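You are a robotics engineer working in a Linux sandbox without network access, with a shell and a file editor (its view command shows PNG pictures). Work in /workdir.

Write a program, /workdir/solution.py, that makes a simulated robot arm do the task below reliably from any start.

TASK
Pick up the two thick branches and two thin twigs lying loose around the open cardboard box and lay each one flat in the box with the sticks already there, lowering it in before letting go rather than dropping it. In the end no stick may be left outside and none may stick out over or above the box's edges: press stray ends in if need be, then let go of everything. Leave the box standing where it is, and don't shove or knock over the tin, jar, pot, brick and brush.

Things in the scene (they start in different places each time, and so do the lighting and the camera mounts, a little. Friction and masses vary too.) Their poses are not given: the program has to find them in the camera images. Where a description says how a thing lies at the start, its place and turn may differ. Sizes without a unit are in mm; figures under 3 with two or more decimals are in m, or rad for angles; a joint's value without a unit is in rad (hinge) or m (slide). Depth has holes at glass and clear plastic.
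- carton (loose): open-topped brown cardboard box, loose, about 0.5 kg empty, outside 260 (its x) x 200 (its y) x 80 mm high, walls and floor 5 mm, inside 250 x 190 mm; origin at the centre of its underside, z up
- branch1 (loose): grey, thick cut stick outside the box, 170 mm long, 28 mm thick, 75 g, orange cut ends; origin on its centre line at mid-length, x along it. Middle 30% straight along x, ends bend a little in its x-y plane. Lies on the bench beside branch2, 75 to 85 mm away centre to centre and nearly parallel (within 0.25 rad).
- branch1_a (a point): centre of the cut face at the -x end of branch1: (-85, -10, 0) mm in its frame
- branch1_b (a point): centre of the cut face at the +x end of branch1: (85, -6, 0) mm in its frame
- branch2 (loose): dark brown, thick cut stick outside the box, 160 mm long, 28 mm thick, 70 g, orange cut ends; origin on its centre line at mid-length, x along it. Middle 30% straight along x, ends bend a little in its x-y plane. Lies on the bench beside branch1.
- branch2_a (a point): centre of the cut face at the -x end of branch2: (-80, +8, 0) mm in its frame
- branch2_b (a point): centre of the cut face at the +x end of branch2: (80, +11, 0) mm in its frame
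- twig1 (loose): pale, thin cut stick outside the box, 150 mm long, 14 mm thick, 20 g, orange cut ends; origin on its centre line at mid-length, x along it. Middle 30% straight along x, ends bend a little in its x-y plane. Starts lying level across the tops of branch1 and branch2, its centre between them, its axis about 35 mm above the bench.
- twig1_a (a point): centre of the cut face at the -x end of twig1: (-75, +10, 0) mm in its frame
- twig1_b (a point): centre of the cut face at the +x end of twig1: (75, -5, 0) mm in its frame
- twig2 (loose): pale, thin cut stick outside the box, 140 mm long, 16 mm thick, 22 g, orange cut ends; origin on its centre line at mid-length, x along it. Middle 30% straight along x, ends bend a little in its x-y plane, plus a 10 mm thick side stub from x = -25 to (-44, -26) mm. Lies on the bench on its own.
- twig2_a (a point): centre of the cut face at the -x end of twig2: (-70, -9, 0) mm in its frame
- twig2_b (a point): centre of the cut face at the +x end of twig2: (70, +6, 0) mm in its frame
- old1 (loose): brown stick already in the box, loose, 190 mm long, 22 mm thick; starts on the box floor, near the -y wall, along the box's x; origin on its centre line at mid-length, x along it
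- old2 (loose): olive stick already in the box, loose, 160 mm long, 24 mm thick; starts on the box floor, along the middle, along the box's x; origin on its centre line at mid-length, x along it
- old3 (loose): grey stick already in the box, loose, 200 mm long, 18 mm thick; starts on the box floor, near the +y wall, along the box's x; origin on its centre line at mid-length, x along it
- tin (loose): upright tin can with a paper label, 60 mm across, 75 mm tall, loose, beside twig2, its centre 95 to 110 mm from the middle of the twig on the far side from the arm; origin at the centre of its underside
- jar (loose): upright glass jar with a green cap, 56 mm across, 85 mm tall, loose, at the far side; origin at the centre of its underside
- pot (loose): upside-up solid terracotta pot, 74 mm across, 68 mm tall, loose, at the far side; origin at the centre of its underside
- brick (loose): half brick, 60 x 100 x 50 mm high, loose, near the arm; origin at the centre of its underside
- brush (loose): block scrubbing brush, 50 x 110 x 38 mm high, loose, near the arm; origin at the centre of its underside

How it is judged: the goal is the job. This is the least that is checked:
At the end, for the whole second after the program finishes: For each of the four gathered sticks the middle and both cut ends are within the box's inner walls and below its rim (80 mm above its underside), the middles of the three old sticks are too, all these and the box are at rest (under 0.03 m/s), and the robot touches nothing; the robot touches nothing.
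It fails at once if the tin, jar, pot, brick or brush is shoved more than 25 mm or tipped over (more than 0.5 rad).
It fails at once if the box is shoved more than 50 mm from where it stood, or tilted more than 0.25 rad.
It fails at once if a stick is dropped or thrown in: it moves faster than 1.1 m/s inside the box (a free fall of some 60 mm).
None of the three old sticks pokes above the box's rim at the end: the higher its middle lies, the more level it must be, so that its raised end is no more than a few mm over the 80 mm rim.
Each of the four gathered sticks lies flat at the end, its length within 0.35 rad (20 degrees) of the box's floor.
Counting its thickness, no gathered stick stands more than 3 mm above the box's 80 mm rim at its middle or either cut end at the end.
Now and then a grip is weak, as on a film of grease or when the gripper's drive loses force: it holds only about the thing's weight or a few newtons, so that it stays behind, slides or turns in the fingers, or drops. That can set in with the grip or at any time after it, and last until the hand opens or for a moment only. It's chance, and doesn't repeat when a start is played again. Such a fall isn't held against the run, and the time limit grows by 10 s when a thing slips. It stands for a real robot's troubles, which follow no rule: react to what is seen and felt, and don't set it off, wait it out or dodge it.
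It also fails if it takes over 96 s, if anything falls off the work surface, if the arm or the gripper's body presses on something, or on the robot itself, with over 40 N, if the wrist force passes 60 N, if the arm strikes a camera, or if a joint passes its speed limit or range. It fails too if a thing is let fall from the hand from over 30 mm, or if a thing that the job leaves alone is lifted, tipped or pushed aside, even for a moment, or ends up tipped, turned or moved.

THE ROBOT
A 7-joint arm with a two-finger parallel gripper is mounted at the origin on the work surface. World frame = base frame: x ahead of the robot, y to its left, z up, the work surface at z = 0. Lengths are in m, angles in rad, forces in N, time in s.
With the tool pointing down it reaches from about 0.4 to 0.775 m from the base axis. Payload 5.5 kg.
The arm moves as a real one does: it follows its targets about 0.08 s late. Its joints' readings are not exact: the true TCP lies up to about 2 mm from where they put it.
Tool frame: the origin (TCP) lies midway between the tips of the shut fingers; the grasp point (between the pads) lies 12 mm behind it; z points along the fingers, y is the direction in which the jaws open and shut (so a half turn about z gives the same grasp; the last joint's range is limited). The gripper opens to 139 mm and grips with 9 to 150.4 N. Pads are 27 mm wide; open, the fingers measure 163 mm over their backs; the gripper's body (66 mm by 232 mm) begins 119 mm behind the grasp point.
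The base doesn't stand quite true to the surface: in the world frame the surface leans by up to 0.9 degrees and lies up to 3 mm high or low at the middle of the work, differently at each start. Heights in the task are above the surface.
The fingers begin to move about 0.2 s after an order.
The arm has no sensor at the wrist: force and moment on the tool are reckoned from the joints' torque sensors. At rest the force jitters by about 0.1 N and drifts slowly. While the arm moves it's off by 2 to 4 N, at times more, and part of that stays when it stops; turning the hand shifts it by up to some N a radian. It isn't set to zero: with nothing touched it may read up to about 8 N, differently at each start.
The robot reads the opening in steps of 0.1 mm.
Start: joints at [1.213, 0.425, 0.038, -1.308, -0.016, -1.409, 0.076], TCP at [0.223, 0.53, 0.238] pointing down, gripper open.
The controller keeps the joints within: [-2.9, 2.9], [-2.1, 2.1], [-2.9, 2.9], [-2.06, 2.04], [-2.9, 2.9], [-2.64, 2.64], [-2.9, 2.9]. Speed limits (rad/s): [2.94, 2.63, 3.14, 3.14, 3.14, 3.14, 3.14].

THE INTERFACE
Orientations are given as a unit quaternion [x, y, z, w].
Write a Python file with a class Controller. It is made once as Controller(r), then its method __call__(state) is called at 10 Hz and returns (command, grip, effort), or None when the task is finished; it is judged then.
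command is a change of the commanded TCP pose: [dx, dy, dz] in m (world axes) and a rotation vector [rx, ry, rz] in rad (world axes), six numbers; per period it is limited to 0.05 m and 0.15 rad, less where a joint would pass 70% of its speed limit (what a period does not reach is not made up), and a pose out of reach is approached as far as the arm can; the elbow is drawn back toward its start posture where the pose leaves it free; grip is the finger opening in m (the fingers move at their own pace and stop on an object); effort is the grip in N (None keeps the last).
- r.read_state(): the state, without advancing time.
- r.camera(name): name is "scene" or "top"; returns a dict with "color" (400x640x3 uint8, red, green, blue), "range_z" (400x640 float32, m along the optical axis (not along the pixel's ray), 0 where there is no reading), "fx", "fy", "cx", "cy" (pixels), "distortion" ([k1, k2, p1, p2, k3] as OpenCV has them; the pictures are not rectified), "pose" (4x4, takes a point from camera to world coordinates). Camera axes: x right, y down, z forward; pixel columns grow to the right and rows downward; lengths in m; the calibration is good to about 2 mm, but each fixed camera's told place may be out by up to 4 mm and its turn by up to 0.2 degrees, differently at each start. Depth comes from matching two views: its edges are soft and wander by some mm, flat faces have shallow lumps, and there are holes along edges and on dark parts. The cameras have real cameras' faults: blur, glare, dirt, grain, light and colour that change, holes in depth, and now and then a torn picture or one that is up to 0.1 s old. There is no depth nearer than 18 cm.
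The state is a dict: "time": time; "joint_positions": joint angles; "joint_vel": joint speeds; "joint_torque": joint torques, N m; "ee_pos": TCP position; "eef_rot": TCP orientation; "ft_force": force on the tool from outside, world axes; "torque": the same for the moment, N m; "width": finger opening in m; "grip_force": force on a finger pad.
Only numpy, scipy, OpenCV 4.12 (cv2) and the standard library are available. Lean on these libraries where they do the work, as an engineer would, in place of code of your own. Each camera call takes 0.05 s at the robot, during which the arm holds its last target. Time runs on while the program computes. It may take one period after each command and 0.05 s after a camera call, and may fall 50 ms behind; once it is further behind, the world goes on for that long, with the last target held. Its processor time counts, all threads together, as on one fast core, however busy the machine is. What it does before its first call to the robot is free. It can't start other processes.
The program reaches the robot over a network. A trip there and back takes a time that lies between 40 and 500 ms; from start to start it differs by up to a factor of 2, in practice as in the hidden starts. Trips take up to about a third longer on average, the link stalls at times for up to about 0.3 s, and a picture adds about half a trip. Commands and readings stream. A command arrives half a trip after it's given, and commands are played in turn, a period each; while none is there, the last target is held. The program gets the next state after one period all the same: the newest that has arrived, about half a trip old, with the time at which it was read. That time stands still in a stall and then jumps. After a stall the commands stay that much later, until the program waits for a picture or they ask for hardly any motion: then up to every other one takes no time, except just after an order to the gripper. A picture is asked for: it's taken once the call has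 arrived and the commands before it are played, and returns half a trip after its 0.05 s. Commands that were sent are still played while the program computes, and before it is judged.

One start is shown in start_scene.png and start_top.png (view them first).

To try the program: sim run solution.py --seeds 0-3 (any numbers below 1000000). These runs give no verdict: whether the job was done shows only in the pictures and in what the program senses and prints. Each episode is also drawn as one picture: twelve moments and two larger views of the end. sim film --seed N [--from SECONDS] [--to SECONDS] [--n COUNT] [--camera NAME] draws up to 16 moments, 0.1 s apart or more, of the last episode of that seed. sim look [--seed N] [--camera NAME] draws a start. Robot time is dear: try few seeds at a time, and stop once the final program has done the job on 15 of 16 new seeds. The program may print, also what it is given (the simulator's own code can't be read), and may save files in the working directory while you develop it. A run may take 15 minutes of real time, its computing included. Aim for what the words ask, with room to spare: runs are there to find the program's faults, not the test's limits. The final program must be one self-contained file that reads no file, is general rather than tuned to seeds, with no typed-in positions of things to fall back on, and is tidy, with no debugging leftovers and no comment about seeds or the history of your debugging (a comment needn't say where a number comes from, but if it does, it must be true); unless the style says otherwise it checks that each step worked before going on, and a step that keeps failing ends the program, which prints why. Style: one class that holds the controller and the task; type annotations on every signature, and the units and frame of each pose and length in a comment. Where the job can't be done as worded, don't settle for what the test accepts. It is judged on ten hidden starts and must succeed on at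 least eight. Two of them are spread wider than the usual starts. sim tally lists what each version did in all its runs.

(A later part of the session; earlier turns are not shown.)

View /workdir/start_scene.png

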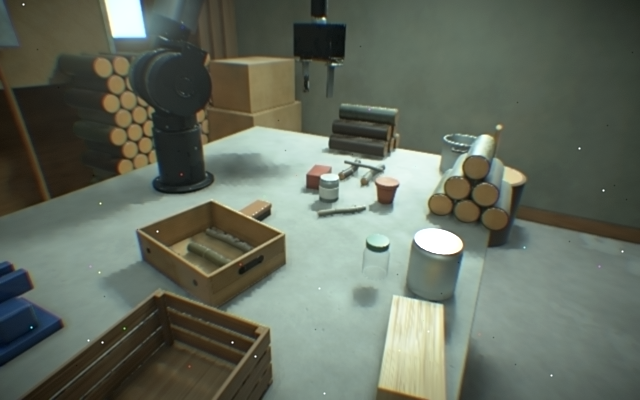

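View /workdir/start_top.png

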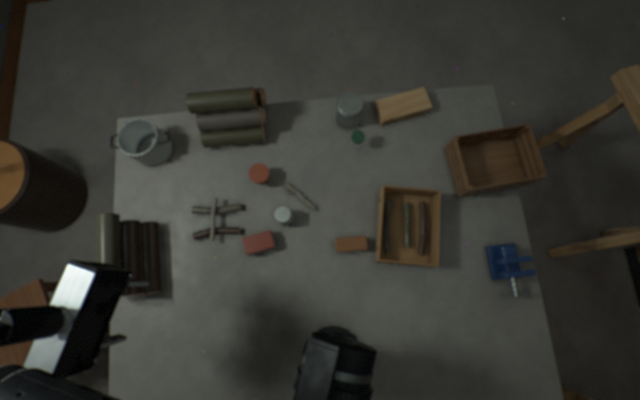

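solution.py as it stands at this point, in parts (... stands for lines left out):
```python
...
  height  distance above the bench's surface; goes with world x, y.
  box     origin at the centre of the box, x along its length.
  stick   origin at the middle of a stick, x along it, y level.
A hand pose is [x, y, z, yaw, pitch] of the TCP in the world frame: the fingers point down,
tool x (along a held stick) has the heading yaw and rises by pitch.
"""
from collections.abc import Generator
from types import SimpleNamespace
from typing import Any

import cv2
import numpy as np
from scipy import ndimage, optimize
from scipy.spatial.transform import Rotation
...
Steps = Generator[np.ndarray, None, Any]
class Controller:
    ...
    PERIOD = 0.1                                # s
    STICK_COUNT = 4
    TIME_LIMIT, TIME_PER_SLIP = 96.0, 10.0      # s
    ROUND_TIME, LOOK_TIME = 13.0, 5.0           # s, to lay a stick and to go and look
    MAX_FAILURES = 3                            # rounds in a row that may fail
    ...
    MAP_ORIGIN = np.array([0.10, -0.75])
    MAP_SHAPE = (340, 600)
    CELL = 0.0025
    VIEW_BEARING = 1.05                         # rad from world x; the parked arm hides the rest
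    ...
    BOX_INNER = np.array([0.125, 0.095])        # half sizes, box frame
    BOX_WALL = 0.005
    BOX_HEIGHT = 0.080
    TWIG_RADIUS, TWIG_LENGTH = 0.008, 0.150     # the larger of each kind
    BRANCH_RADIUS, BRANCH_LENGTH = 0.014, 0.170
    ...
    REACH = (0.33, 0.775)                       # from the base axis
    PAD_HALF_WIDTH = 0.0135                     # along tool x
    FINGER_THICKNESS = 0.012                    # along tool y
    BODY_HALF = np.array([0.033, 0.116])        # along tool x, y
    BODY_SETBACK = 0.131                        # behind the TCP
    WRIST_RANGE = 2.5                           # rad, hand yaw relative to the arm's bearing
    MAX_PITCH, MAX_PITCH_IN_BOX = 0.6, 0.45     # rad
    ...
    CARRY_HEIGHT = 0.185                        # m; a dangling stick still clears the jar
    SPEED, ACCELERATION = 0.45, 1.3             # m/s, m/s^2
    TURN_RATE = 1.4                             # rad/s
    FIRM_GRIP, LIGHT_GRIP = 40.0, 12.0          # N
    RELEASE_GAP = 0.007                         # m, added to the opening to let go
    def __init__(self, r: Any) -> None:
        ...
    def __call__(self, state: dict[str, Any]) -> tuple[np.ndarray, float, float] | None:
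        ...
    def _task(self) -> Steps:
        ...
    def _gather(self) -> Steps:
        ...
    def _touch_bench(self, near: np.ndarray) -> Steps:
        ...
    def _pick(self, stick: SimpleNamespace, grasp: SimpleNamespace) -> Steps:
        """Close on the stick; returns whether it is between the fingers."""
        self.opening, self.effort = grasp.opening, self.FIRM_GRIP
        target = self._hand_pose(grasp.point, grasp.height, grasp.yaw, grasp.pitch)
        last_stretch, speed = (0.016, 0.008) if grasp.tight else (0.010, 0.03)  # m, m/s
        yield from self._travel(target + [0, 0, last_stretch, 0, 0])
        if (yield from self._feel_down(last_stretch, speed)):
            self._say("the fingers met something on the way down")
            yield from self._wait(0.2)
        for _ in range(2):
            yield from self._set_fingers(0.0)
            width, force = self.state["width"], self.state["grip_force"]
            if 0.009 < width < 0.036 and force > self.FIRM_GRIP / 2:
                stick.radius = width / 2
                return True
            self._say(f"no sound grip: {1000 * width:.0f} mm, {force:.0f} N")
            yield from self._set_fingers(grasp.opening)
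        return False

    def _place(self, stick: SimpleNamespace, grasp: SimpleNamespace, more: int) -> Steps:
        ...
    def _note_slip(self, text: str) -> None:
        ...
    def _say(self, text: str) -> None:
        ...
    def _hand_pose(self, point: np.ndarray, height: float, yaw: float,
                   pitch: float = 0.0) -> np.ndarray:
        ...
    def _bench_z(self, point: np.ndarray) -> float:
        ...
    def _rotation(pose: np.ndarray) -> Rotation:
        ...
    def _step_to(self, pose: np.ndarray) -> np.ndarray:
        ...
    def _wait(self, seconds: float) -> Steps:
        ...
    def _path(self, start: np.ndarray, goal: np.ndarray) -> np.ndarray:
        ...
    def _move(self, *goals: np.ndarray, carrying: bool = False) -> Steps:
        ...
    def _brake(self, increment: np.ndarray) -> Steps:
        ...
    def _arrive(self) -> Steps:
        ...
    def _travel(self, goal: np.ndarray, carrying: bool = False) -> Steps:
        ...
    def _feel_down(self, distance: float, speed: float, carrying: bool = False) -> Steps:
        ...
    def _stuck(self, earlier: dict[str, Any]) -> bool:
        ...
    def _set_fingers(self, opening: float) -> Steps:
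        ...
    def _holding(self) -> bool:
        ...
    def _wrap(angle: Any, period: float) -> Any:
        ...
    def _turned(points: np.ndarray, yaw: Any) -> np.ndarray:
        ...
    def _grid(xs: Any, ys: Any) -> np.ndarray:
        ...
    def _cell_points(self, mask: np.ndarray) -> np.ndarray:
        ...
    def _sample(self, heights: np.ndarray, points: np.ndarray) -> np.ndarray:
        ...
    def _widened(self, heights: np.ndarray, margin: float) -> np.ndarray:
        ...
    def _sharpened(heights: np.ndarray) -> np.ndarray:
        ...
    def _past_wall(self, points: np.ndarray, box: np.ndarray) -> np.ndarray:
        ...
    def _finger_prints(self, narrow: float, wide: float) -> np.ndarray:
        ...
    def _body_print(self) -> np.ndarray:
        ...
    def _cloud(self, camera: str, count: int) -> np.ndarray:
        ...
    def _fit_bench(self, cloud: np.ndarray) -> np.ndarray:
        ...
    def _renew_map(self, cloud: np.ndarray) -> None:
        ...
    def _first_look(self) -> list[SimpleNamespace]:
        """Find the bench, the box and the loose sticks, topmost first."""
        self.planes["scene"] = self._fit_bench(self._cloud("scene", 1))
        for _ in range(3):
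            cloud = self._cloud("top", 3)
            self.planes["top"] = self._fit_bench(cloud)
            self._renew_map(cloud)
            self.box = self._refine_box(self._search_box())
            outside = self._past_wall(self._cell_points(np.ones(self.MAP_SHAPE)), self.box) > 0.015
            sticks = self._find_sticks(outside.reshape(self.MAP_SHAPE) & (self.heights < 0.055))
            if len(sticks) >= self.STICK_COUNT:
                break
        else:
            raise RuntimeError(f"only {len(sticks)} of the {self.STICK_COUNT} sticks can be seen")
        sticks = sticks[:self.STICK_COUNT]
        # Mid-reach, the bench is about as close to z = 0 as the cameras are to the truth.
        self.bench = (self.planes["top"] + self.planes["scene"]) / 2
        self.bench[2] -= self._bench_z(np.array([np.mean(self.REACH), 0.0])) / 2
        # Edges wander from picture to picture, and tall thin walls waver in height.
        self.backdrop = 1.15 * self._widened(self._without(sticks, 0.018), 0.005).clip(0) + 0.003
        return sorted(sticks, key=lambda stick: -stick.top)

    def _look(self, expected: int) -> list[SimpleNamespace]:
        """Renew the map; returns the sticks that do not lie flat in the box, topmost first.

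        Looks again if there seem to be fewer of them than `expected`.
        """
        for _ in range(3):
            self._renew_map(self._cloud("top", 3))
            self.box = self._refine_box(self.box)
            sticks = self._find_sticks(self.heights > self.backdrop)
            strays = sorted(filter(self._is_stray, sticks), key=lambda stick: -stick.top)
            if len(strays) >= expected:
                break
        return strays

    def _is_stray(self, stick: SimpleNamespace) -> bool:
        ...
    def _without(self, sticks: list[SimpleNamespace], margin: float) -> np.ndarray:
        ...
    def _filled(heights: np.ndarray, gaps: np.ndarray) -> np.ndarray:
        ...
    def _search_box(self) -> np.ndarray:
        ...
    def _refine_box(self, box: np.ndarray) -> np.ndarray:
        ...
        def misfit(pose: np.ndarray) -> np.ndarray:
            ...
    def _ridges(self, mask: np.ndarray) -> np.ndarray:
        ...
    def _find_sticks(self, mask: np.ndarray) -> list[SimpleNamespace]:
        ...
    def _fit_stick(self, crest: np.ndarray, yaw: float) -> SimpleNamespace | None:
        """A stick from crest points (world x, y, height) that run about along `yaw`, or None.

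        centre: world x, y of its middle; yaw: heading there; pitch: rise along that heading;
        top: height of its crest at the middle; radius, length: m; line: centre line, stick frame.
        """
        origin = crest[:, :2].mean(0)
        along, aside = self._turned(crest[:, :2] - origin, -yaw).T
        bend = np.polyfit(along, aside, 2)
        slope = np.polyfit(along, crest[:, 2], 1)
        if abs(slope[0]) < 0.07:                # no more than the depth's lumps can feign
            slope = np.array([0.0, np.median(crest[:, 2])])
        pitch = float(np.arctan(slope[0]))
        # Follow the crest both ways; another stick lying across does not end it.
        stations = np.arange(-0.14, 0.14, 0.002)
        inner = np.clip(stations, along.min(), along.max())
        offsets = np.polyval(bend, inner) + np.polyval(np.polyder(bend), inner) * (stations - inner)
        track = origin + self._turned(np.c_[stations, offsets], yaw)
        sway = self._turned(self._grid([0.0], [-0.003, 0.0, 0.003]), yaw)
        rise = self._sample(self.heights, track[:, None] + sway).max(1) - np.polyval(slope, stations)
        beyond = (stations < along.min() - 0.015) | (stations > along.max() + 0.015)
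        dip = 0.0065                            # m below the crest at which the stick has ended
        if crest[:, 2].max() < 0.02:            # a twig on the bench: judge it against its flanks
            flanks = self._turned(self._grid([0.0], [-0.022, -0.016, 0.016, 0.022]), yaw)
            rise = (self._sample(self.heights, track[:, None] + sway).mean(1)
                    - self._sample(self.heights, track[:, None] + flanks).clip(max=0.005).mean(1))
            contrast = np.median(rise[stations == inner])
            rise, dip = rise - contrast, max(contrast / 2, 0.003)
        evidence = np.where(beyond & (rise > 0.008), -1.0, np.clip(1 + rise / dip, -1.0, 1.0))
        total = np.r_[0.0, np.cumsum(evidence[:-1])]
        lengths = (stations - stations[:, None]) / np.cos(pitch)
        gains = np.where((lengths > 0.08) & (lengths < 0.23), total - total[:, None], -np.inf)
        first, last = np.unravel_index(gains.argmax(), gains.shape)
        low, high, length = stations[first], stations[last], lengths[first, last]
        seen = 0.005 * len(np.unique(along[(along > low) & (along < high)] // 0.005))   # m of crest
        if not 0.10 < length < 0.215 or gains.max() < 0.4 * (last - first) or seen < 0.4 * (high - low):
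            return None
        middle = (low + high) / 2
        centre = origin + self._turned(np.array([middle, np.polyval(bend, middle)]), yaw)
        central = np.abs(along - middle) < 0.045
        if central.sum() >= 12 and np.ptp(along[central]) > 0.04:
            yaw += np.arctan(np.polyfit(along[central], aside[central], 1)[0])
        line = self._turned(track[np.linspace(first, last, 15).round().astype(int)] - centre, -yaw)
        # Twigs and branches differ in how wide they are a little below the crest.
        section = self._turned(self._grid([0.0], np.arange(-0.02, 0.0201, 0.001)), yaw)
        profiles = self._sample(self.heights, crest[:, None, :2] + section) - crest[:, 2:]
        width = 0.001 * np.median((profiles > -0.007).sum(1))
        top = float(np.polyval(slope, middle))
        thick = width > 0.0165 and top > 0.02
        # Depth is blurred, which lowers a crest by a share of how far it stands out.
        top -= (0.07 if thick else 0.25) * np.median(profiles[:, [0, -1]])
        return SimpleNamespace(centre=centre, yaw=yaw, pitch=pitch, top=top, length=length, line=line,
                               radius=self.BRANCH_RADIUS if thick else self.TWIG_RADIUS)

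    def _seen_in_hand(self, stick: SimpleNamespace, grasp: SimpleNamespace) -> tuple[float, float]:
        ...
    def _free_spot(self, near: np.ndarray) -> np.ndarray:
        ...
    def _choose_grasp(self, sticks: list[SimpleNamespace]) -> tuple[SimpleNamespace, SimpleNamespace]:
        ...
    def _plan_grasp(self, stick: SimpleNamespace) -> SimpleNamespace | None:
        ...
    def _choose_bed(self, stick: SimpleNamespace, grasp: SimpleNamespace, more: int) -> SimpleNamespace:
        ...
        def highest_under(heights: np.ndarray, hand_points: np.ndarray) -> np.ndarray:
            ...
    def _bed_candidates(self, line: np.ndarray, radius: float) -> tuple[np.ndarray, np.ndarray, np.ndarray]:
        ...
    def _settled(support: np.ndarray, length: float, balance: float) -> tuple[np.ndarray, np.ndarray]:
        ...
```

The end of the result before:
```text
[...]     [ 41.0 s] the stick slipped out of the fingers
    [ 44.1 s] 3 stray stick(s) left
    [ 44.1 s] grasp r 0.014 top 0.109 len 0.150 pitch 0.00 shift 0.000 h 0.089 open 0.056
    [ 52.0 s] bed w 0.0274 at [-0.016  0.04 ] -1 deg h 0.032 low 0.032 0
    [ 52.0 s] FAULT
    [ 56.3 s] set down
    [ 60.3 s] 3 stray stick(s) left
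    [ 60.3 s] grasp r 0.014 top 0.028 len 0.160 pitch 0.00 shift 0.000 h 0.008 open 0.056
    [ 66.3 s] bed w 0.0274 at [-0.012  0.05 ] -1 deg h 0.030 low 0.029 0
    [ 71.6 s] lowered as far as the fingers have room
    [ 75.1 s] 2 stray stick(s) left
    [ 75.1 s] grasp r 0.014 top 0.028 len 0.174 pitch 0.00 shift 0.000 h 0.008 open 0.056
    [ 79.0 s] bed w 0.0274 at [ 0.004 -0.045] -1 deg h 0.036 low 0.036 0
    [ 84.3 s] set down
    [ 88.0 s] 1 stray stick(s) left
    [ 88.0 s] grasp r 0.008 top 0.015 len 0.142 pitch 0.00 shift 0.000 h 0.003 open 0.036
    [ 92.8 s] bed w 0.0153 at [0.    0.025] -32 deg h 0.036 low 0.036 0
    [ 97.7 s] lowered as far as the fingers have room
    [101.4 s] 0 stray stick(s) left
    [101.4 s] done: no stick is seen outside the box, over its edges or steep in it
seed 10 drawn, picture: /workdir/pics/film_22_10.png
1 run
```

```bash
cd /workdir; python3 - <<'E'
s=open('solution.py').read()
def rep(a,b):
    global s
    assert s.count(a)==1,a
    s=s.replace(a,b)
rep("        thick = width > 0.0165 and top > 0.02\n","        thick = top > 0.05 or (top > 0.02 and width > 0.0165)\n")
rep("        # Twigs and branches differ in how wide they are a little below the crest.\n","        # Twigs and branches differ in how wide they are a little below the crest.  High up\n        # the blur hides that, and the deeper, wider grasp for a branch suits either.\n")
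rep("                stick.radius = width / 2\n","                grasp.bite += stick.radius - width / 2\n                stick.radius = width / 2\n")
rep("sorted(sticks, key=lambda stick: -stick.top)",'sorted(sticks, key=attrgetter("top"), reverse=True)')
rep("sorted(filter(self._is_stray, sticks), key=lambda stick: -stick.top)",'sorted(filter(self._is_stray, sticks), key=attrgetter("top"), reverse=True)')
rep("from types import","from operator import attrgetter\nfrom types import")
open('solution.py','w').write(s)
E
sed -n 1,340p solution.py
```

```bash
cd /workdir; sed -n 340,720p solution.py
```

```text
"""Gather four loose sticks from the bench and lay them flat in the cardboard box.

Every round: look from the start pose, pick the topmost stray stick, lower it onto the
best bed in the box, and let go.  The next look is the check that the round worked.

Units are m, rad, N and s throughout.  Frames:
  world   the robot's base frame.
  height  distance above the bench's surface; goes with world x, y.
  box     origin at the centre of the box, x along its length.
  stick   origin at the middle of a stick, x along it, y level.
A hand pose is [x, y, z, yaw, pitch] of the TCP in the world frame: the fingers point down,
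tool x (along a held stick) has the heading yaw and rises by pitch.
"""
from collections.abc import Generator
from operator import attrgetter
from types import SimpleNamespace
from typing import Any

import cv2
import numpy as np
from scipy import ndimage, optimize
from scipy.spatial.transform import Rotation

# A step of the task yields one TCP increment a period (world frame, m and rad).
Steps = Generator[np.ndarray, None, Any]


class Controller:
    """Perception, planning and motion for the whole task."""

    PERIOD = 0.1                                # s
    STICK_COUNT = 4
    TIME_LIMIT, TIME_PER_SLIP = 96.0, 10.0      # s
    ROUND_TIME, LOOK_TIME = 13.0, 5.0           # s, to lay a stick and to go and look
    MAX_FAILURES = 3                            # rounds in a row that may fail

    # Height map: world x, y of its first cell and cell size in m; rows run along x.
    MAP_ORIGIN = np.array([0.10, -0.75])
    MAP_SHAPE = (340, 600)
    CELL = 0.0025
    VIEW_BEARING = 1.05                         # rad from world x; the parked arm hides the rest

    # The things, m.
    BOX_INNER = np.array([0.125, 0.095])        # half sizes, box frame
    BOX_WALL = 0.005
    BOX_HEIGHT = 0.080
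    TWIG_RADIUS, TWIG_LENGTH = 0.008, 0.150     # the larger of each kind
    BRANCH_RADIUS, BRANCH_LENGTH = 0.014, 0.170

    # The robot, m unless noted.
    REACH = (0.33, 0.775)                       # from the base axis
    PAD_HALF_WIDTH = 0.0135                     # along tool x
    FINGER_THICKNESS = 0.012                    # along tool y
    BODY_HALF = np.array([0.033, 0.116])        # along tool x, y
    BODY_SETBACK = 0.131                        # behind the TCP
    WRIST_RANGE = 2.5                           # rad, hand yaw relative to the arm's bearing
    MAX_PITCH, MAX_PITCH_IN_BOX = 0.6, 0.45     # rad

    # Motion.
    CARRY_HEIGHT = 0.185                        # m; a dangling stick still clears the jar
    SPEED, ACCELERATION = 0.45, 1.3             # m/s, m/s^2
    TURN_RATE = 1.4                             # rad/s
    FIRM_GRIP, LIGHT_GRIP = 40.0, 12.0          # N
    RELEASE_GAP = 0.007                         # m, added to the opening to let go

    def __init__(self, r: Any) -> None:
        self.robot = r
        self.state: dict[str, Any] = {}
        self.pose = np.zeros(5)                 # commanded hand pose
        self.home = np.zeros(5)                 # hand pose that leaves the top view clear
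        self.opening = 0.05                     # m
        self.effort = self.FIRM_GRIP            # N
        self.rays: dict[str, np.ndarray] = {}   # per camera: pixel rays at unit depth, camera frame
        self.eyes: dict[str, np.ndarray] = {}   # per camera: its place, world frame
        self.planes: dict[str, np.ndarray] = {}  # per camera: bench z = plane . (x, y, 1), world
        self.bench = np.zeros(3)                # the same plane as the arm finds it
        self.heights = np.full(self.MAP_SHAPE, -1.0, np.float32)   # latest height map, m
        self.backdrop = np.zeros(self.MAP_SHAPE)  # height above which a thing is a moved stick, m
        self.box = np.zeros(3)                  # world x, y, yaw
        self.deadline = self.TIME_LIMIT         # s
        self.steps = self._task()

    def __call__(self, state: dict[str, Any]) -> tuple[np.ndarray, float, float] | None:
        self.state = state
        try:
            return next(self.steps), self.opening, self.effort
        except StopIteration:
            return None

    # ------------------------------------------------------------------ the task

    def _task(self) -> Steps:
        try:
            yield from self._gather()
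        except RuntimeError as reason:
            self._say(f"giving up: {reason}")

    def _gather(self) -> Steps:
        tool_x = Rotation.from_quat(self.state["eef_rot"]).as_matrix()[:, 0]
        self.pose = np.r_[self.state["ee_pos"], np.arctan2(tool_x[1], tool_x[0]), 0.0]
        self.home = self.pose.copy()
        strays = self._first_look()
        yield from self._touch_bench(np.mean([stick.centre for stick in strays] + [self.box[:2]], 0))
        failures = 0
        while strays:
            if self.state["time"] + self.ROUND_TIME > self.deadline:
                raise RuntimeError("no time is left for another stick")
            stick, grasp = self._choose_grasp(strays)
            placed = ((yield from self._pick(stick, grasp))
                      and (yield from self._place(stick, grasp, len(strays) - 1)))
            if self.state["time"] + self.LOOK_TIME > self.deadline:
                yield from self._move(self.pose + [0, 0, self.BOX_HEIGHT, 0, 0])
                raise RuntimeError("no time is left to check the last stick")
            yield from self._travel(self.home)
            before, strays = len(strays), self._look(len(strays) - placed)
            self._say(f"{len(strays)} stray stick(s) left")
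            failures = 0 if len(strays) < before else failures + 1
            if failures > self.MAX_FAILURES:
                raise RuntimeError(f"no stick got into the box in {failures} tries")
        self._say("done: no stick is seen outside the box, over its edges or steep in it")

    def _touch_bench(self, near: np.ndarray) -> Steps:
        """Correct the bench plane by one slow touch somewhere `near` a world x, y."""
        spot = self._free_spot(near)                                # world x, y
        self.opening = 0.01
        yield from self._travel(self._hand_pose(spot, 0.013, np.arctan2(spot[1], spot[0])))
        yield from self._feel_down(0.0055, 0.02)
        if not (yield from self._feel_down(0.018, 0.0035)):
            raise RuntimeError("the bench is not where the cameras show it")
        error = self.state["ee_pos"][2] - self._bench_z(spot)       # m
        self.bench[2] += error
        self._say(f"bench touched {1000 * error:+.1f} mm from where it was seen")

    def _pick(self, stick: SimpleNamespace, grasp: SimpleNamespace) -> Steps:
        """Close on the stick; returns whether it is between the fingers."""
        self.opening, self.effort = grasp.opening, self.FIRM_GRIP
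        target = self._hand_pose(grasp.point, grasp.height, grasp.yaw, grasp.pitch)
        last_stretch, speed = (0.016, 0.008) if grasp.tight else (0.010, 0.03)  # m, m/s
        yield from self._travel(target + [0, 0, last_stretch, 0, 0])
        if (yield from self._feel_down(last_stretch, speed)):
            self._say("the fingers met something on the way down")
            yield from self._wait(0.2)
        for _ in range(2):
            yield from self._set_fingers(0.0)
            width, force = self.state["width"], self.state["grip_force"]
            if 0.009 < width < 0.036 and force > self.FIRM_GRIP / 2:
                grasp.bite += stick.radius - width / 2
                stick.radius = width / 2
                return True
            self._say(f"no sound grip: {1000 * width:.0f} mm, {force:.0f} N")
            yield from self._set_fingers(grasp.opening)
        return False

    def _place(self, stick: SimpleNamespace, grasp: SimpleNamespace, more: int) -> Steps:
        """Carry the held stick to the box and set it down; returns False if it was lost.

        `more` sticks are still to come after this one.
        """
        bed = self._choose_bed(stick, grasp, more)
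        if not (yield from self._travel(self._hand_pose(bed.point, self.CARRY_HEIGHT, bed.yaw), True)):
            self._note_slip("the stick slipped out of the fingers")
            return False
        pitch = 0.0                             # of the hand, to level a stick that has turned
        turn, slide = self._seen_in_hand(stick, grasp)
        if turn or slide:
            self._note_slip(f"the stick has turned {turn:+.2f} rad and slid {1000 * slide:+.0f} mm")
            grasp.line[:, 0] += slide
            bed = self._choose_bed(stick, grasp, more)
            pitch = float(np.clip(-turn, -self.MAX_PITCH_IN_BOX, self.MAX_PITCH_IN_BOX))
            yield from self._move(self._hand_pose(bed.point, self.CARRY_HEIGHT, bed.yaw, pitch))
        # Held lightly, the stick gives way in the fingers when it meets something.  The slow
        # stretch begins where the fingertips would still clear it if it had fallen out.
        self.effort = self.LIGHT_GRIP
        start = bed.height + grasp.bite + stick.radius + 0.002                  # height, m
        lowest = bed.lowest + self.PAD_HALF_WIDTH * abs(np.sin(pitch))          # height, m
        touched = False
        if (yield from self._move(self._hand_pose(bed.point, start, bed.yaw, pitch), carrying=True)):
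            yield from self._wait(0.1)
            touched = yield from self._feel_down(start - lowest, 0.015, carrying=True)
        if not self._holding():
            self._note_slip("the stick slipped out over the box")
            return False
        self._say("set down" if touched else "lowered as far as the fingers have room")
        yield from self._set_fingers(2 * stick.radius + self.RELEASE_GAP)
        return True

    def _note_slip(self, text: str) -> None:
        self.deadline += self.TIME_PER_SLIP
        self._say(text)

    def _say(self, text: str) -> None:
        print(f"[{self.state['time']:5.1f} s] {text}")

    # ------------------------------------------------------------------ motion

    def _hand_pose(self, point: np.ndarray, height: float, yaw: float,
                   pitch: float = 0.0) -> np.ndarray:
        """Hand pose with the TCP at world x, y `point`, `height` m above the bench."""
        return np.r_[point, self._bench_z(point) + height, yaw, pitch]

    def _bench_z(self, point: np.ndarray) -> float:
        """World z of the bench at world x, y `point`, m."""
        return float(self.bench @ [point[0], point[1], 1.0])

    @staticmethod
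    def _rotation(pose: np.ndarray) -> Rotation:
        """Tool-to-world rotation of a hand pose."""
        return Rotation.from_euler("ZYX", [pose[3], -pose[4], np.pi])

    def _step_to(self, pose: np.ndarray) -> np.ndarray:
        """The command that takes the commanded hand pose to `pose`."""
        turn = self._rotation(pose) * self._rotation(self.pose).inv()
        command = np.r_[pose[:3] - self.pose[:3], turn.as_rotvec()]
        self.pose = np.array(pose, float)
        return command

    def _wait(self, seconds: float) -> Steps:
        for _ in range(round(seconds / self.PERIOD)):
            yield np.zeros(6)

    def _path(self, start: np.ndarray, goal: np.ndarray) -> np.ndarray:
        """Hand poses, one a period, on a smooth arc about the base from `start` to `goal`."""
        ends = np.array([start, goal])
        radii, bearings = np.hypot(ends[:, 0], ends[:, 1]), np.arctan2(ends[:, 1], ends[:, 0])
        change, swing = goal - start, bearings[1] - bearings[0]
        length = np.linalg.norm([radii.max() * swing, radii[1] - radii[0], change[2]])
        turn = np.hypot(max(abs(change[3]), abs(change[3] - swing)), 2 * change[4])
        cruise = max(length / self.SPEED, turn / self.TURN_RATE,
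                     np.sqrt(length / self.ACCELERATION), self.PERIOD)          # s
        ramp = min(cruise, self.SPEED / self.ACCELERATION + self.PERIOD)        # s
        speeds = np.convolve(np.ones(int(np.ceil(cruise / self.PERIOD))),
                             np.ones(int(np.ceil(ramp / self.PERIOD))))
        share = np.cumsum(speeds) / speeds.sum()
        path = start + share[:, None] * change
        radius, bearing = radii[0] + share * (radii[1] - radii[0]), bearings[0] + share * swing
        path[:, 0], path[:, 1] = radius * np.cos(bearing), radius * np.sin(bearing)
        return path

    def _move(self, *goals: np.ndarray, carrying: bool = False) -> Steps:
        """Go through hand poses, rounding the corners; returns False if a carried stick is lost."""
        increments, start = np.zeros((0, 5)), self.pose
        for goal in goals:
            leg = np.diff(self._path(start, goal), axis=0, prepend=[start])
            shared = min(2, len(leg) // 3, len(increments) // 3)
            if shared:
                increments[-shared:] += leg[:shared]
            increments, start = np.vstack([increments, leg[shared:]]), goal
        for increment in increments:
            yield self._step_to(self.pose + increment)
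            if carrying and not self._holding():
                yield from self._brake(increment)
                return False
        yield from self._arrive()
        return not carrying or self._holding()

    def _brake(self, increment: np.ndarray) -> Steps:
        """Come to rest from a hand pose `increment` a period, without going any lower."""
        for share in (0.66, 0.33):
            yield self._step_to(self.pose + share * increment * [1, 1, increment[2] > 0, 1, 1])

    def _arrive(self) -> Steps:
        """Wait for the arm to reach its commanded pose, making up any shortfall."""
        for _ in range(3):
            deadline = self.state["time"] + 1.0
            while self.state["time"] < deadline:
                if np.linalg.norm(self.state["ee_pos"] - self.pose[:3]) < 0.003:
                    return
                yield np.zeros(6)
            goal = self.pose
            tool_x = Rotation.from_quat(self.state["eef_rot"]).as_matrix()[:, 0]
            yaw = goal[3] + self._wrap(np.arctan2(tool_x[1], tool_x[0]) - goal[3], 2 * np.pi)
            self.pose = np.r_[self.state["ee_pos"], yaw, np.arcsin(tool_x[2])]
            for pose in self._path(self.pose, goal):
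                yield self._step_to(pose)
        raise RuntimeError(f"the arm cannot reach {np.round(self.pose[:3], 3)}")

    def _travel(self, goal: np.ndarray, carrying: bool = False) -> Steps:
        """Go up, across and down to hand pose `goal`; returns False if a carried stick is lost."""
        around = np.linspace(-1, 1, 9) * (0.09 if carrying else 0.04)               # m
        swept = self._path(self.pose, goal)[:, None, :2] + self._grid(around, around)
        tallest = self._sample(self.heights, swept).max()                           # height, m
        level = self._bench_z(goal) + max(self.CARRY_HEIGHT if carrying else 0.14, tallest + 0.03)
        up, over = self.pose.copy(), goal.copy()
        up[2], over[2] = max(up[2], level), max(over[2], level)
        rise = [up] if up[2] > self.pose[2] + 1e-3 else []
        if not (yield from self._move(*rise, over, carrying=carrying)):
            return False
        return over[2] < goal[2] + 1e-3 or (yield from self._move(goal, carrying=carrying))

    def _feel_down(self, distance: float, speed: float, carrying: bool = False) -> Steps:
        """Lower by `distance` m at `speed` m/s; on contact eases off and returns True.

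        The arm is very stiff, so the command never runs far ahead of the reported pose:
        a stalled link then cannot drive the fingers into what they have met.
        """
        floor, step = self.pose[2] - distance, speed * self.PERIOD              # m
        lead = 0.0003 + 2.6 * step              # m by which the command may be ahead
        forces: list[float] = []                # N, world z
        remaining = 4 if carrying else 2        # periods for the arm to catch up at the end
        while remaining and (self._holding() or not carrying):
            last, target = self.state, self.pose.copy()
            forces.append(last["ft_force"][2])
            # The wrist force drifts as the arm sets off; an empty finger's pad reads zero.
            rise = forces[-1] - np.median(forces[-6:-1]) if len(forces) > 5 else 0.0
            on_pad = last["grip_force"] - (self.effort if carrying else 0.0)
            if on_pad > 2.0 or rise > (3.0 if carrying else 6.0):
                target[2] = last["ee_pos"][2] + (0.0 if carrying else 0.001)
                yield self._step_to(target)
                return True
            remaining -= target[2] <= floor + 1e-6
            target[2] = min(target[2], max(target[2] - step, last["ee_pos"][2] - lead, floor))
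            yield self._step_to(target)
            if len(forces) > 8 and self.state["time"] > last["time"] and self._stuck(last):
                lead += 0.00005
        return False

    def _stuck(self, earlier: dict[str, Any]) -> bool:
        """Whether the TCP has stayed at the height it had in an `earlier` state."""
        return abs(self.state["ee_pos"][2] - earlier["ee_pos"][2]) < 0.00003

    def _set_fingers(self, opening: float) -> Steps:
        """Order a finger opening in m and wait until the fingers have stopped."""
        self.opening = opening
        ordered, first = self.state["time"], self.state["width"]
        while self.state["time"] < ordered + 1.3:
            last = self.state
            yield np.zeros(6)
            width = self.state["width"]
            still = self.state["time"] > last["time"] and abs(width - last["width"]) < 0.0005
            if abs(width - opening) < 0.0015 or (still and abs(width - first) > 0.003):
                return

    def _holding(self) -> bool:
        return self.state["width"] > 0.007

    # ------------------------------------------------------------------ geometry helpers

    @staticmethod
    def _wrap(angle: Any, period: float) -> Any:
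        """`angle` brought within half a `period` of zero, rad."""
```

```text
        """`angle` brought within half a `period` of zero, rad."""
        return (angle + period / 2) % period - period / 2

    @staticmethod
    def _turned(points: np.ndarray, yaw: Any) -> np.ndarray:
        """Plane `points` (..., 2) turned by `yaw` rad, which broadcasts against them."""
        x, y, c, s = points[..., 0], points[..., 1], np.cos(yaw), np.sin(yaw)
        return np.stack([c * x - s * y, s * x + c * y], -1)

    @staticmethod
    def _grid(xs: Any, ys: Any) -> np.ndarray:
        """All pairs of `xs` and `ys`, (n, 2)."""
        return np.stack(np.meshgrid(xs, ys, indexing="ij"), -1).reshape(-1, 2)

    def _cell_points(self, mask: np.ndarray) -> np.ndarray:
        """World x, y of the map cells in `mask`, m."""
        return np.argwhere(mask) * self.CELL + self.MAP_ORIGIN

    def _sample(self, heights: np.ndarray, points: np.ndarray) -> np.ndarray:
        """Values of a map at world x, y `points` (..., 2)."""
        cells = np.moveaxis((points - self.MAP_ORIGIN) / self.CELL, -1, 0)
        return ndimage.map_coordinates(heights, cells, order=1, mode="nearest")

    def _widened(self, heights: np.ndarray, margin: float) -> np.ndarray:
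        """A map in which everything is `margin` m wider all round."""
        size = 2 * round(margin / self.CELL) + 1
        return cv2.dilate(heights, cv2.getStructuringElement(cv2.MORPH_ELLIPSE, (size, size)))

    @staticmethod
    def _sharpened(heights: np.ndarray) -> np.ndarray:
        """A map in which narrow ridges have the height back that the depth's blur took."""
        disc = cv2.getStructuringElement(cv2.MORPH_ELLIPSE, (9, 9))
        return heights + 0.35 * cv2.morphologyEx(heights, cv2.MORPH_TOPHAT, disc)

    def _past_wall(self, points: np.ndarray, box: np.ndarray) -> np.ndarray:
        """How far world x, y `points` lie beyond the inner walls of `box`, m; negative inside."""
        return (np.abs(self._turned(points - box[:2], -box[2])) - self.BOX_INNER).max(-1)

    def _finger_prints(self, narrow: float, wide: float) -> np.ndarray:
        """Points under the fingertips at openings from `narrow` to `wide` m, tool x, y."""
        across = np.linspace(narrow / 2, wide / 2 + self.FINGER_THICKNESS, 4)
        return self._grid(np.linspace(-1, 1, 4) * self.PAD_HALF_WIDTH, np.r_[-across, across])

    def _body_print(self) -> np.ndarray:
        """Points under the gripper's body, tool x, y in m."""
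        return self._grid(np.linspace(-1, 1, 3), np.linspace(-1, 1, 9)) * self.BODY_HALF

    # ------------------------------------------------------------------ perception

    def _cloud(self, camera: str, count: int) -> np.ndarray:
        """World points, m, for each pixel of the mean of `count` pictures; NaN in holes."""
        shots = [self.robot.camera(camera) for _ in range(count)]
        shot = shots[0]
        depths = np.stack([s["range_z"] for s in shots])
        if camera not in self.rays:
            rows, columns = depths.shape[1:]
            pixels = self._grid(np.arange(rows), np.arange(columns))[:, None, ::-1].astype(np.float32)
            matrix = np.array([[shot["fx"], 0, shot["cx"]], [0, shot["fy"], shot["cy"]], [0, 0, 1]])
            flat = cv2.undistortPoints(pixels, matrix, np.asarray(shot["distortion"]))
            self.rays[camera] = cv2.convertPointsToHomogeneous(flat).reshape(rows, columns, 3)
        self.eyes[camera] = np.asarray(shot["pose"])[:3, 3]
        readings = (depths > 0).sum(0, dtype=np.float32)
        depth = depths.sum(0) / np.where(readings > 0, readings, np.nan)
        return cv2.transform(self.rays[camera] * depth[..., None], np.asarray(shot["pose"])[:3])

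    def _fit_bench(self, cloud: np.ndarray) -> np.ndarray:
        """The plane of the bench within reach: z = plane . (x, y, 1), world frame."""
        points = cloud[::2, ::2].reshape(-1, 3).astype(float)
        radius = np.hypot(points[:, 0], points[:, 1])
        points = points[(radius > self.REACH[0]) & (radius < self.REACH[1])
                        & (points[:, 0] > 0.25) & (np.abs(points[:, 2]) < 0.03)]
        if len(points) < 500:
            raise RuntimeError("the bench is not in view")
        basis = np.c_[points[:, :2], np.ones(len(points))]
        plane = np.array([0.0, 0.0, np.median(points[:, 2])])
        for tolerance in (0.015, 0.008, 0.005, 0.004, 0.004):                   # m
            near = np.abs(basis @ plane - points[:, 2]) < tolerance
            plane = np.linalg.lstsq(basis[near], points[near, 2], rcond=None)[0]
        return plane

    def _renew_map(self, cloud: np.ndarray) -> None:
        """Map the top camera's world points; where nothing has moved, average with the last map."""
        points = cv2.resize(cloud, None, fx=2, fy=2).reshape(-1, 3)
        far = self.MAP_ORIGIN + (np.array(self.MAP_SHAPE) - 1) * self.CELL
        points = points[(points[:, 0] > self.MAP_ORIGIN[0]) & (points[:, 0] < far[0])
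                        & (points[:, 1] > self.MAP_ORIGIN[1]) & (points[:, 1] < far[1])]
        plane = self.planes["top"]
        height = (points[:, 2] - points[:, :2] @ plane[:2] - plane[2]).astype(np.float32)
        height[height > 0.225] = -1.0           # the parked hand
        cells = np.rint((points[:, :2] - self.MAP_ORIGIN) / self.CELL).astype(int)
        heights = np.full(self.MAP_SHAPE, -1.0, np.float32)
        np.maximum.at(heights.ravel(), np.ravel_multi_index(cells.T, self.MAP_SHAPE), height)
        heights = cv2.medianBlur(self._filled(heights, heights < -0.02), 3)
        change = self._widened(np.abs(cv2.blur(heights - self.heights, (3, 3))), 0.015)
        self.heights = np.where(change < 0.006, (heights + self.heights) / 2, heights)

    def _first_look(self) -> list[SimpleNamespace]:
        """Find the bench, the box and the loose sticks, topmost first."""
        self.planes["scene"] = self._fit_bench(self._cloud("scene", 1))
        for _ in range(3):
            cloud = self._cloud("top", 3)
            self.planes["top"] = self._fit_bench(cloud)
            self._renew_map(cloud)
            self.box = self._refine_box(self._search_box())
            outside = self._past_wall(self._cell_points(np.ones(self.MAP_SHAPE)), self.box) > 0.015
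            sticks = self._find_sticks(outside.reshape(self.MAP_SHAPE) & (self.heights < 0.055))
            if len(sticks) >= self.STICK_COUNT:
                break
        else:
            raise RuntimeError(f"only {len(sticks)} of the {self.STICK_COUNT} sticks can be seen")
        sticks = sticks[:self.STICK_COUNT]
        # Mid-reach, the bench is about as close to z = 0 as the cameras are to the truth.
        self.bench = (self.planes["top"] + self.planes["scene"]) / 2
        self.bench[2] -= self._bench_z(np.array([np.mean(self.REACH), 0.0])) / 2
        # Edges wander from picture to picture, and tall thin walls waver in height.
        self.backdrop = 1.15 * self._widened(self._without(sticks, 0.018), 0.005).clip(0) + 0.003
        return sorted(sticks, key=attrgetter("top"), reverse=True)

    def _look(self, expected: int) -> list[SimpleNamespace]:
        """Renew the map; returns the sticks that do not lie flat in the box, topmost first.

        Looks again if there seem to be fewer of them than `expected`.
        """
        for _ in range(3):
            self._renew_map(self._cloud("top", 3))
            self.box = self._refine_box(self.box)
            sticks = self._find_sticks(self.heights > self.backdrop)
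            strays = sorted(filter(self._is_stray, sticks), key=attrgetter("top"), reverse=True)
            if len(strays) >= expected:
                break
        return strays

    def _is_stray(self, stick: SimpleNamespace) -> bool:
        """Whether the stick lies outside the box, reaches up to its rim or leans in it."""
        highest = stick.top + abs(np.sin(stick.pitch)) * stick.length / 2       # height, m
        return bool(self._past_wall(stick.centre, self.box) > 0
                    or highest > self.BOX_HEIGHT + 0.002 or abs(stick.pitch) > 0.32)

    def _without(self, sticks: list[SimpleNamespace], margin: float) -> np.ndarray:
        """The height map with `sticks`, and `margin` m around them, replaced by what is beside."""
        covered = np.zeros(self.MAP_SHAPE, np.uint8)
        for stick in sticks:
            line = stick.centre + self._turned(stick.line, stick.yaw)
            cells = np.rint((line - self.MAP_ORIGIN) / self.CELL).astype(np.int32)[:, ::-1]
            cv2.polylines(covered, [np.ascontiguousarray(cells)], False, 1,
                          round(2 * (stick.radius + margin) / self.CELL))
        return np.minimum(self.heights, self._filled(self.heights, covered))

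    @staticmethod
    def _filled(heights: np.ndarray, gaps: np.ndarray) -> np.ndarray:
        """A map whose `gaps` take the nearest other cell's value."""
        nearest = ndimage.distance_transform_edt(gaps, return_distances=False, return_indices=True)
        return heights[tuple(nearest)]

    def _search_box(self) -> np.ndarray:
        """Rough world x, y, yaw of the box: a rim of its size and height around a low inside."""
        coarse = self._widened(self.heights, self.CELL)[::2, ::2]
        rim = ((coarse > 0.05) & (coarse < self.BOX_HEIGHT + 0.01)).astype(np.float32)
        rim -= coarse > self.BOX_HEIGHT + 0.01
        offsets = 2 * self.CELL * np.arange(-36, 37)
        patch = self._grid(offsets, offsets).reshape(len(offsets), len(offsets), 2)
        best_score, best = -np.inf, np.zeros(3)
        for yaw in np.arange(-np.pi / 2, np.pi / 2, 0.08):
            past = self._past_wall(patch, np.array([0.0, 0.0, yaw])) - self.BOX_WALL / 2
            ring, inside = np.abs(past) < 0.005, past < -0.025
            score = (cv2.filter2D(rim, -1, ring / ring.sum(), borderType=cv2.BORDER_CONSTANT)
                     - cv2.filter2D(np.abs(rim), -1, inside / inside.sum()))
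            cell = np.unravel_index(score.argmax(), score.shape)
            if score[cell] > best_score:
                best_score = score[cell]
                best = np.r_[self.MAP_ORIGIN + 2 * self.CELL * np.array(cell), yaw]
        if best_score < 0.45:
            raise RuntimeError("the box cannot be seen")
        return best

    def _refine_box(self, box: np.ndarray) -> np.ndarray:
        """World x, y, yaw of the box, fitted to the crest of its rim starting from `box`."""
        smooth = cv2.GaussianBlur(self.heights, (0, 0), 0.8)
        crest = ((smooth > 0.055) & (smooth < self.BOX_HEIGHT + 0.008)
                 & (smooth > self._widened(smooth, 0.0075) - 0.007))
        # The thin rim reads too low, so move its points up their rays to its true height.
        eye = self.eyes["top"]
        scale = (eye[2] - self.BOX_HEIGHT) / (eye[2] - smooth[crest, None])
        points = eye[:2] + (self._cell_points(crest) - eye[:2]) * scale
        points = points[np.abs(self._past_wall(points, box)) < 0.025]
        if len(points) < 150:
            raise RuntimeError("the box's rim cannot be seen")

        def misfit(pose: np.ndarray) -> np.ndarray:
            return self._past_wall(points, pose) - self.BOX_WALL / 2

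        return optimize.least_squares(misfit, box, loss="cauchy", f_scale=0.005).x

    def _ridges(self, mask: np.ndarray) -> np.ndarray:
        """Crest points of narrow ridges within `mask`: rows of world x, y, height, heading."""
        smooth = cv2.GaussianBlur(self.heights, (0, 0), 1.0)
        soft = cv2.GaussianBlur(self.heights, (0, 0), 1.6)
        mask = mask & (smooth > 0.0065) & (smooth < 0.15)
        points, height = self._cell_points(mask), smooth[mask]
        xx, xy, yy = (cv2.Sobel(soft, -1, columns, rows)[mask]
                      for rows, columns in ((2, 0), (1, 1), (0, 2)))
        heading = 0.5 * np.arctan2(2 * xy, xx - yy)
        across = self._turned(np.array([0.0, 1.0]), heading)
        peak = self._sample(soft, points)
        radius, bearing = np.hypot(*points.T), np.arctan2(points[:, 1], points[:, 0])
        keep = ((radius > self.REACH[0] - 0.08) & (radius < self.REACH[1] + 0.08)
                & (np.abs(bearing) < self.VIEW_BEARING))
        for side in (-1, 1):
            keep &= peak >= self._sample(soft, points + side * self.CELL * across)
        points, height, heading, across = points[keep], height[keep], heading[keep], across[keep]
        flanks = np.array([-1, 1])[:, None] * np.array([0.010, 0.015, 0.020])   # m
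        beside = self._sample(smooth, points[:, None, None] + flanks[..., None] * across[:, None, None])
        stands_out = height - beside.min(2).max(1) > 0.004
        return np.c_[points, height, heading][stands_out]

    def _find_sticks(self, mask: np.ndarray) -> list[SimpleNamespace]:
        """Sticks whose crests lie in `mask`, the most clearly seen first."""
        ridges = self._ridges(mask)
        on_wall = ((np.abs(self._past_wall(ridges[:, :2], self.box) - self.BOX_WALL / 2) < 0.010)
                   & (ridges[:, 2] > 0.045) & (ridges[:, 2] < self.BOX_HEIGHT + 0.004)
                   & (np.abs(self._wrap(ridges[:, 3] - self.box[2], np.pi / 2)) < 0.35))
        ridges = ridges[~on_wall]
        random, sticks = np.random.default_rng(0), []
        while len(ridges) >= 16:
            # Try lines through pairs of crest points and keep the one most others lie on.
            pairs = random.integers(len(ridges), size=(2, 6000))
            first, second = ridges[pairs[0]], ridges[pairs[1]]
            chord = second - first
            span, heading = np.hypot(chord[:, 0], chord[:, 1]), np.arctan2(chord[:, 1], chord[:, 0])
            fit = np.flatnonzero((span > 0.05) & (span < 0.15)
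                                 & (np.abs(self._wrap(first[:, 3] - heading, np.pi)) < 0.4)
                                 & (np.abs(self._wrap(second[:, 3] - heading, np.pi)) < 0.4))[:150]
            if not len(fit):
                break
            middle, heading = (first + second)[fit, None] / 2, heading[fit, None]
            local = self._turned(ridges[:, :2] - middle[..., :2], -heading)
            expected = middle[..., 2] + local[..., 0] * (chord[fit, 2] / span[fit])[:, None]
            on_line = ((np.abs(local[..., 0]) < 0.10) & (np.abs(local[..., 1]) < 0.008)
                       & (np.abs(ridges[:, 2] - expected) < 0.006)
                       & (np.abs(self._wrap(ridges[:, 3] - heading, np.pi)) < 0.6))
            best = on_line.sum(1).argmax()
            if on_line[best].sum() < 16:
                break
            # Follow the bend as well, and use up all crest points that belong to this stick.
            along, aside = local[best].T
            bend = np.polyfit(along[on_line[best]], aside[on_line[best]], 2)
            off_bend = np.abs(aside - np.polyval(bend, along))
            own = (np.abs(along) < 0.13) & (np.abs(ridges[:, 2] - expected[best]) < 0.007)
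            crest = on_line[best] | (own & (off_bend < 0.004) & (np.abs(along) < 0.10)
                                     & (np.abs(self._wrap(ridges[:, 3] - heading[best], np.pi)) < 0.6))
            stick = self._fit_stick(ridges[crest, :3], heading[best, 0])
            if stick:
                sticks.append(stick)
                line = stick.centre + self._turned(stick.line, stick.yaw)
                distance = np.linalg.norm(ridges[:, None, :2] - line, axis=2).min(1)
                crest |= own & (distance < stick.radius + 0.004)
            ridges = ridges[~crest]
        return sticks

    def _fit_stick(self, crest: np.ndarray, yaw: float) -> SimpleNamespace | None:
        """A stick from crest points (world x, y, height) that run about along `yaw`, or None.

        centre: world x, y of its middle; yaw: heading there; pitch: rise along that heading;
        top: height of its crest at the middle; radius, length: m; line: centre line, stick frame.
        """
        origin = crest[:, :2].mean(0)
        along, aside = self._turned(crest[:, :2] - origin, -yaw).T
        bend = np.polyfit(along, aside, 2)
        slope = np.polyfit(along, crest[:, 2], 1)
        if abs(slope[0]) < 0.07:                # no more than the depth's lumps can feign
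            slope = np.array([0.0, np.median(crest[:, 2])])
        pitch = float(np.arctan(slope[0]))
        # Follow the crest both ways; another stick lying across does not end it.
        stations = np.arange(-0.14, 0.14, 0.002)
        inner = np.clip(stations, along.min(), along.max())
        offsets = np.polyval(bend, inner) + np.polyval(np.polyder(bend), inner) * (stations - inner)
        track = origin + self._turned(np.c_[stations, offsets], yaw)
        sway = self._turned(self._grid([0.0], [-0.003, 0.0, 0.003]), yaw)
        rise = self._sample(self.heights, track[:, None] + sway).max(1) - np.polyval(slope, stations)
        beyond = (stations < along.min() - 0.015) | (stations > along.max() + 0.015)
        dip = 0.0065                            # m below the crest at which the stick has ended
        if crest[:, 2].max() < 0.02:            # a twig on the bench: judge it against its flanks
            flanks = self._turned(self._grid([0.0], [-0.022, -0.016, 0.016, 0.022]), yaw)
            rise = (self._sample(self.heights, track[:, None] + sway).mean(1)
                    - self._sample(self.heights, track[:, None] + flanks).clip(max=0.005).mean(1))
            contrast = np.median(rise[stations == inner])
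            rise, dip = rise - contrast, max(contrast / 2, 0.003)
        evidence = np.where(beyond & (rise > 0.008), -1.0, np.clip(1 + rise / dip, -1.0, 1.0))
        total = np.r_[0.0, np.cumsum(evidence[:-1])]
        lengths = (stations - stations[:, None]) / np.cos(pitch)
        gains = np.where((lengths > 0.08) & (lengths < 0.23), total - total[:, None], -np.inf)
        first, last = np.unravel_index(gains.argmax(), gains.shape)
        low, high, length = stations[first], stations[last], lengths[first, last]
        seen = 0.005 * len(np.unique(along[(along > low) & (along < high)] // 0.005))   # m of crest
        if not 0.10 < length < 0.215 or gains.max() < 0.4 * (last - first) or seen < 0.4 * (high - low):
            return None
        middle = (low + high) / 2
        centre = origin + self._turned(np.array([middle, np.polyval(bend, middle)]), yaw)
        central = np.abs(along - middle) < 0.045
        if central.sum() >= 12 and np.ptp(along[central]) > 0.04:
            yaw += np.arctan(np.polyfit(along[central], aside[central], 1)[0])
        line = self._turned(track[np.linspace(first, last, 15).round().astype(int)] - centre, -yaw)
        # Twigs and branches differ in how wide they are a little below the crest.  High up
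        # the blur hides that, and the deeper, wider grasp for a branch suits either.
        section = self._turned(self._grid([0.0], np.arange(-0.02, 0.0201, 0.001)), yaw)
        profiles = self._sample(self.heights, crest[:, None, :2] + section) - crest[:, 2:]
        width = 0.001 * np.median((profiles > -0.007).sum(1))
        top = float(np.polyval(slope, middle))
        thick = top > 0.05 or (top > 0.02 and width > 0.0165)
        # Depth is blurred, which lowers a crest by a share of how far it stands out.
        top -= (0.07 if thick else 0.25) * np.median(profiles[:, [0, -1]])
        return SimpleNamespace(centre=centre, yaw=yaw, pitch=pitch, top=top, length=length, line=line,
                               radius=self.BRANCH_RADIUS if thick else self.TWIG_RADIUS)

    def _seen_in_hand(self, stick: SimpleNamespace, grasp: SimpleNamespace) -> tuple[float, float]:
        """How far the held stick has turned up (rad) and slid along (m) the level hand's x.

        Each is zero unless it is clearly more than the scene camera's error.
        """
        points = self._cloud("scene", 1).reshape(-1, 3) - self.pose[:3].astype(np.float32)
        points = points[np.abs(points).max(1) < 0.15]                 # from the TCP, world axes
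        height = points[:, 2] + self.pose[2] - self._bench_z(self.pose)
        below = self._sample(self._widened(self.heights, 0.015), points[:, :2] + self.pose[:2])
        along, aside = self._turned(points[:, :2], -self.pose[3]).T
        up = points[:, 2] - grasp.bite
        fingers = (np.abs(along) < self.PAD_HALF_WIDTH + 0.012) & (up > -0.02)
        keep = (np.abs(aside) < 0.028) & ~fingers & (up < 0.09) & (height > below + 0.025)
        side_view = np.c_[along, up][keep]
        if len(side_view) < 30:
            return 0.0, 0.0
        # The direction through the fingers along which the most points lie.
        turns = np.arange(-1.55, 1.56, 0.05)
        turned = self._turned(side_view, -turns[:, None])
        support = [np.exp(-((turned[..., 1] - lift) / stick.radius) ** 2).sum(1)
                   for lift in (-0.005, 0.0, 0.005, 0.010)]
        best = np.max(support, 0).argmax()
        on_stick = turned[best][np.abs(turned[best, :, 1]) < stick.radius + 0.008, 0]
        if len(on_stick) < 30:
            return 0.0, 0.0
        # Depth smears away from the camera, so only the nearer end is trusted.
        view = self.eyes["scene"] - self.pose[:3]
        facing = np.cos(turns[best]) * self._turned(view[:2], -self.pose[3])[0] + np.sin(turns[best]) * view[2]
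        slide = (np.percentile(on_stick, 98.5) - grasp.line[-1, 0] if facing > 0
                 else np.percentile(on_stick, 1.5) - grasp.line[0, 0])
        return (float(turns[best]) if abs(turns[best]) > 0.25 else 0.0,
                float(slide) if 0.02 < abs(slide) < 0.07 else 0.0)

    # ------------------------------------------------------------------ planning

    def _free_spot(self, near: np.ndarray) -> np.ndarray:
        """World x, y of bare bench within easy reach and close to `near`, m."""
        bare = (self._widened(self.heights, 0.045) < 0.008) & (self._widened(self.heights, 0.13) < 0.11)
        spots = self._cell_points(bare)
        radius = np.hypot(*spots.T)
        spots = spots[(radius > 0.45) & (radius < 0.7)]
        if not len(spots):
            raise RuntimeError("there is no bare bench to touch")
        return spots[np.linalg.norm(spots - near, axis=1).argmin()]

    def _choose_grasp(self, sticks: list[SimpleNamespace]) -> tuple[SimpleNamespace, SimpleNamespace]:
        """The first of `sticks` that the fingers can get round, and the grasp for it."""
        for stick in sticks:
            grasp = self._plan_grasp(stick)
            if grasp:
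                return stick, grasp
        raise RuntimeError("there is no room for the fingers beside any stray stick")

    def _plan_grasp(self, stick: SimpleNamespace) -> SimpleNamespace | None:
        """A grasp square to the stick, as near its middle as its neighbours allow, or None.

        point: world x, y of the TCP; height: of the TCP; yaw, pitch: of the hand; opening: m;
        bite: how far the fingertips reach past the stick's axis, m;
        line: the stick's centre line as it will be held, along and across the hand, m.
        """
        pitch = float(np.clip(stick.pitch, -self.MAX_PITCH, self.MAX_PITCH))
        others = self._without([stick], 0.009)
        obstacles = {margin: self._widened(others, margin) for margin in (0.0075, 0.005, 0.0025)}
        tall = self._widened(self.heights, 0.015)
        lowest_tip = 0.003 + self.PAD_HALF_WIDTH * abs(np.sin(pitch))           # height, m
        best_cost, best = np.inf, None
        for shift in np.arange(-0.05, 0.0501, 0.005):
```

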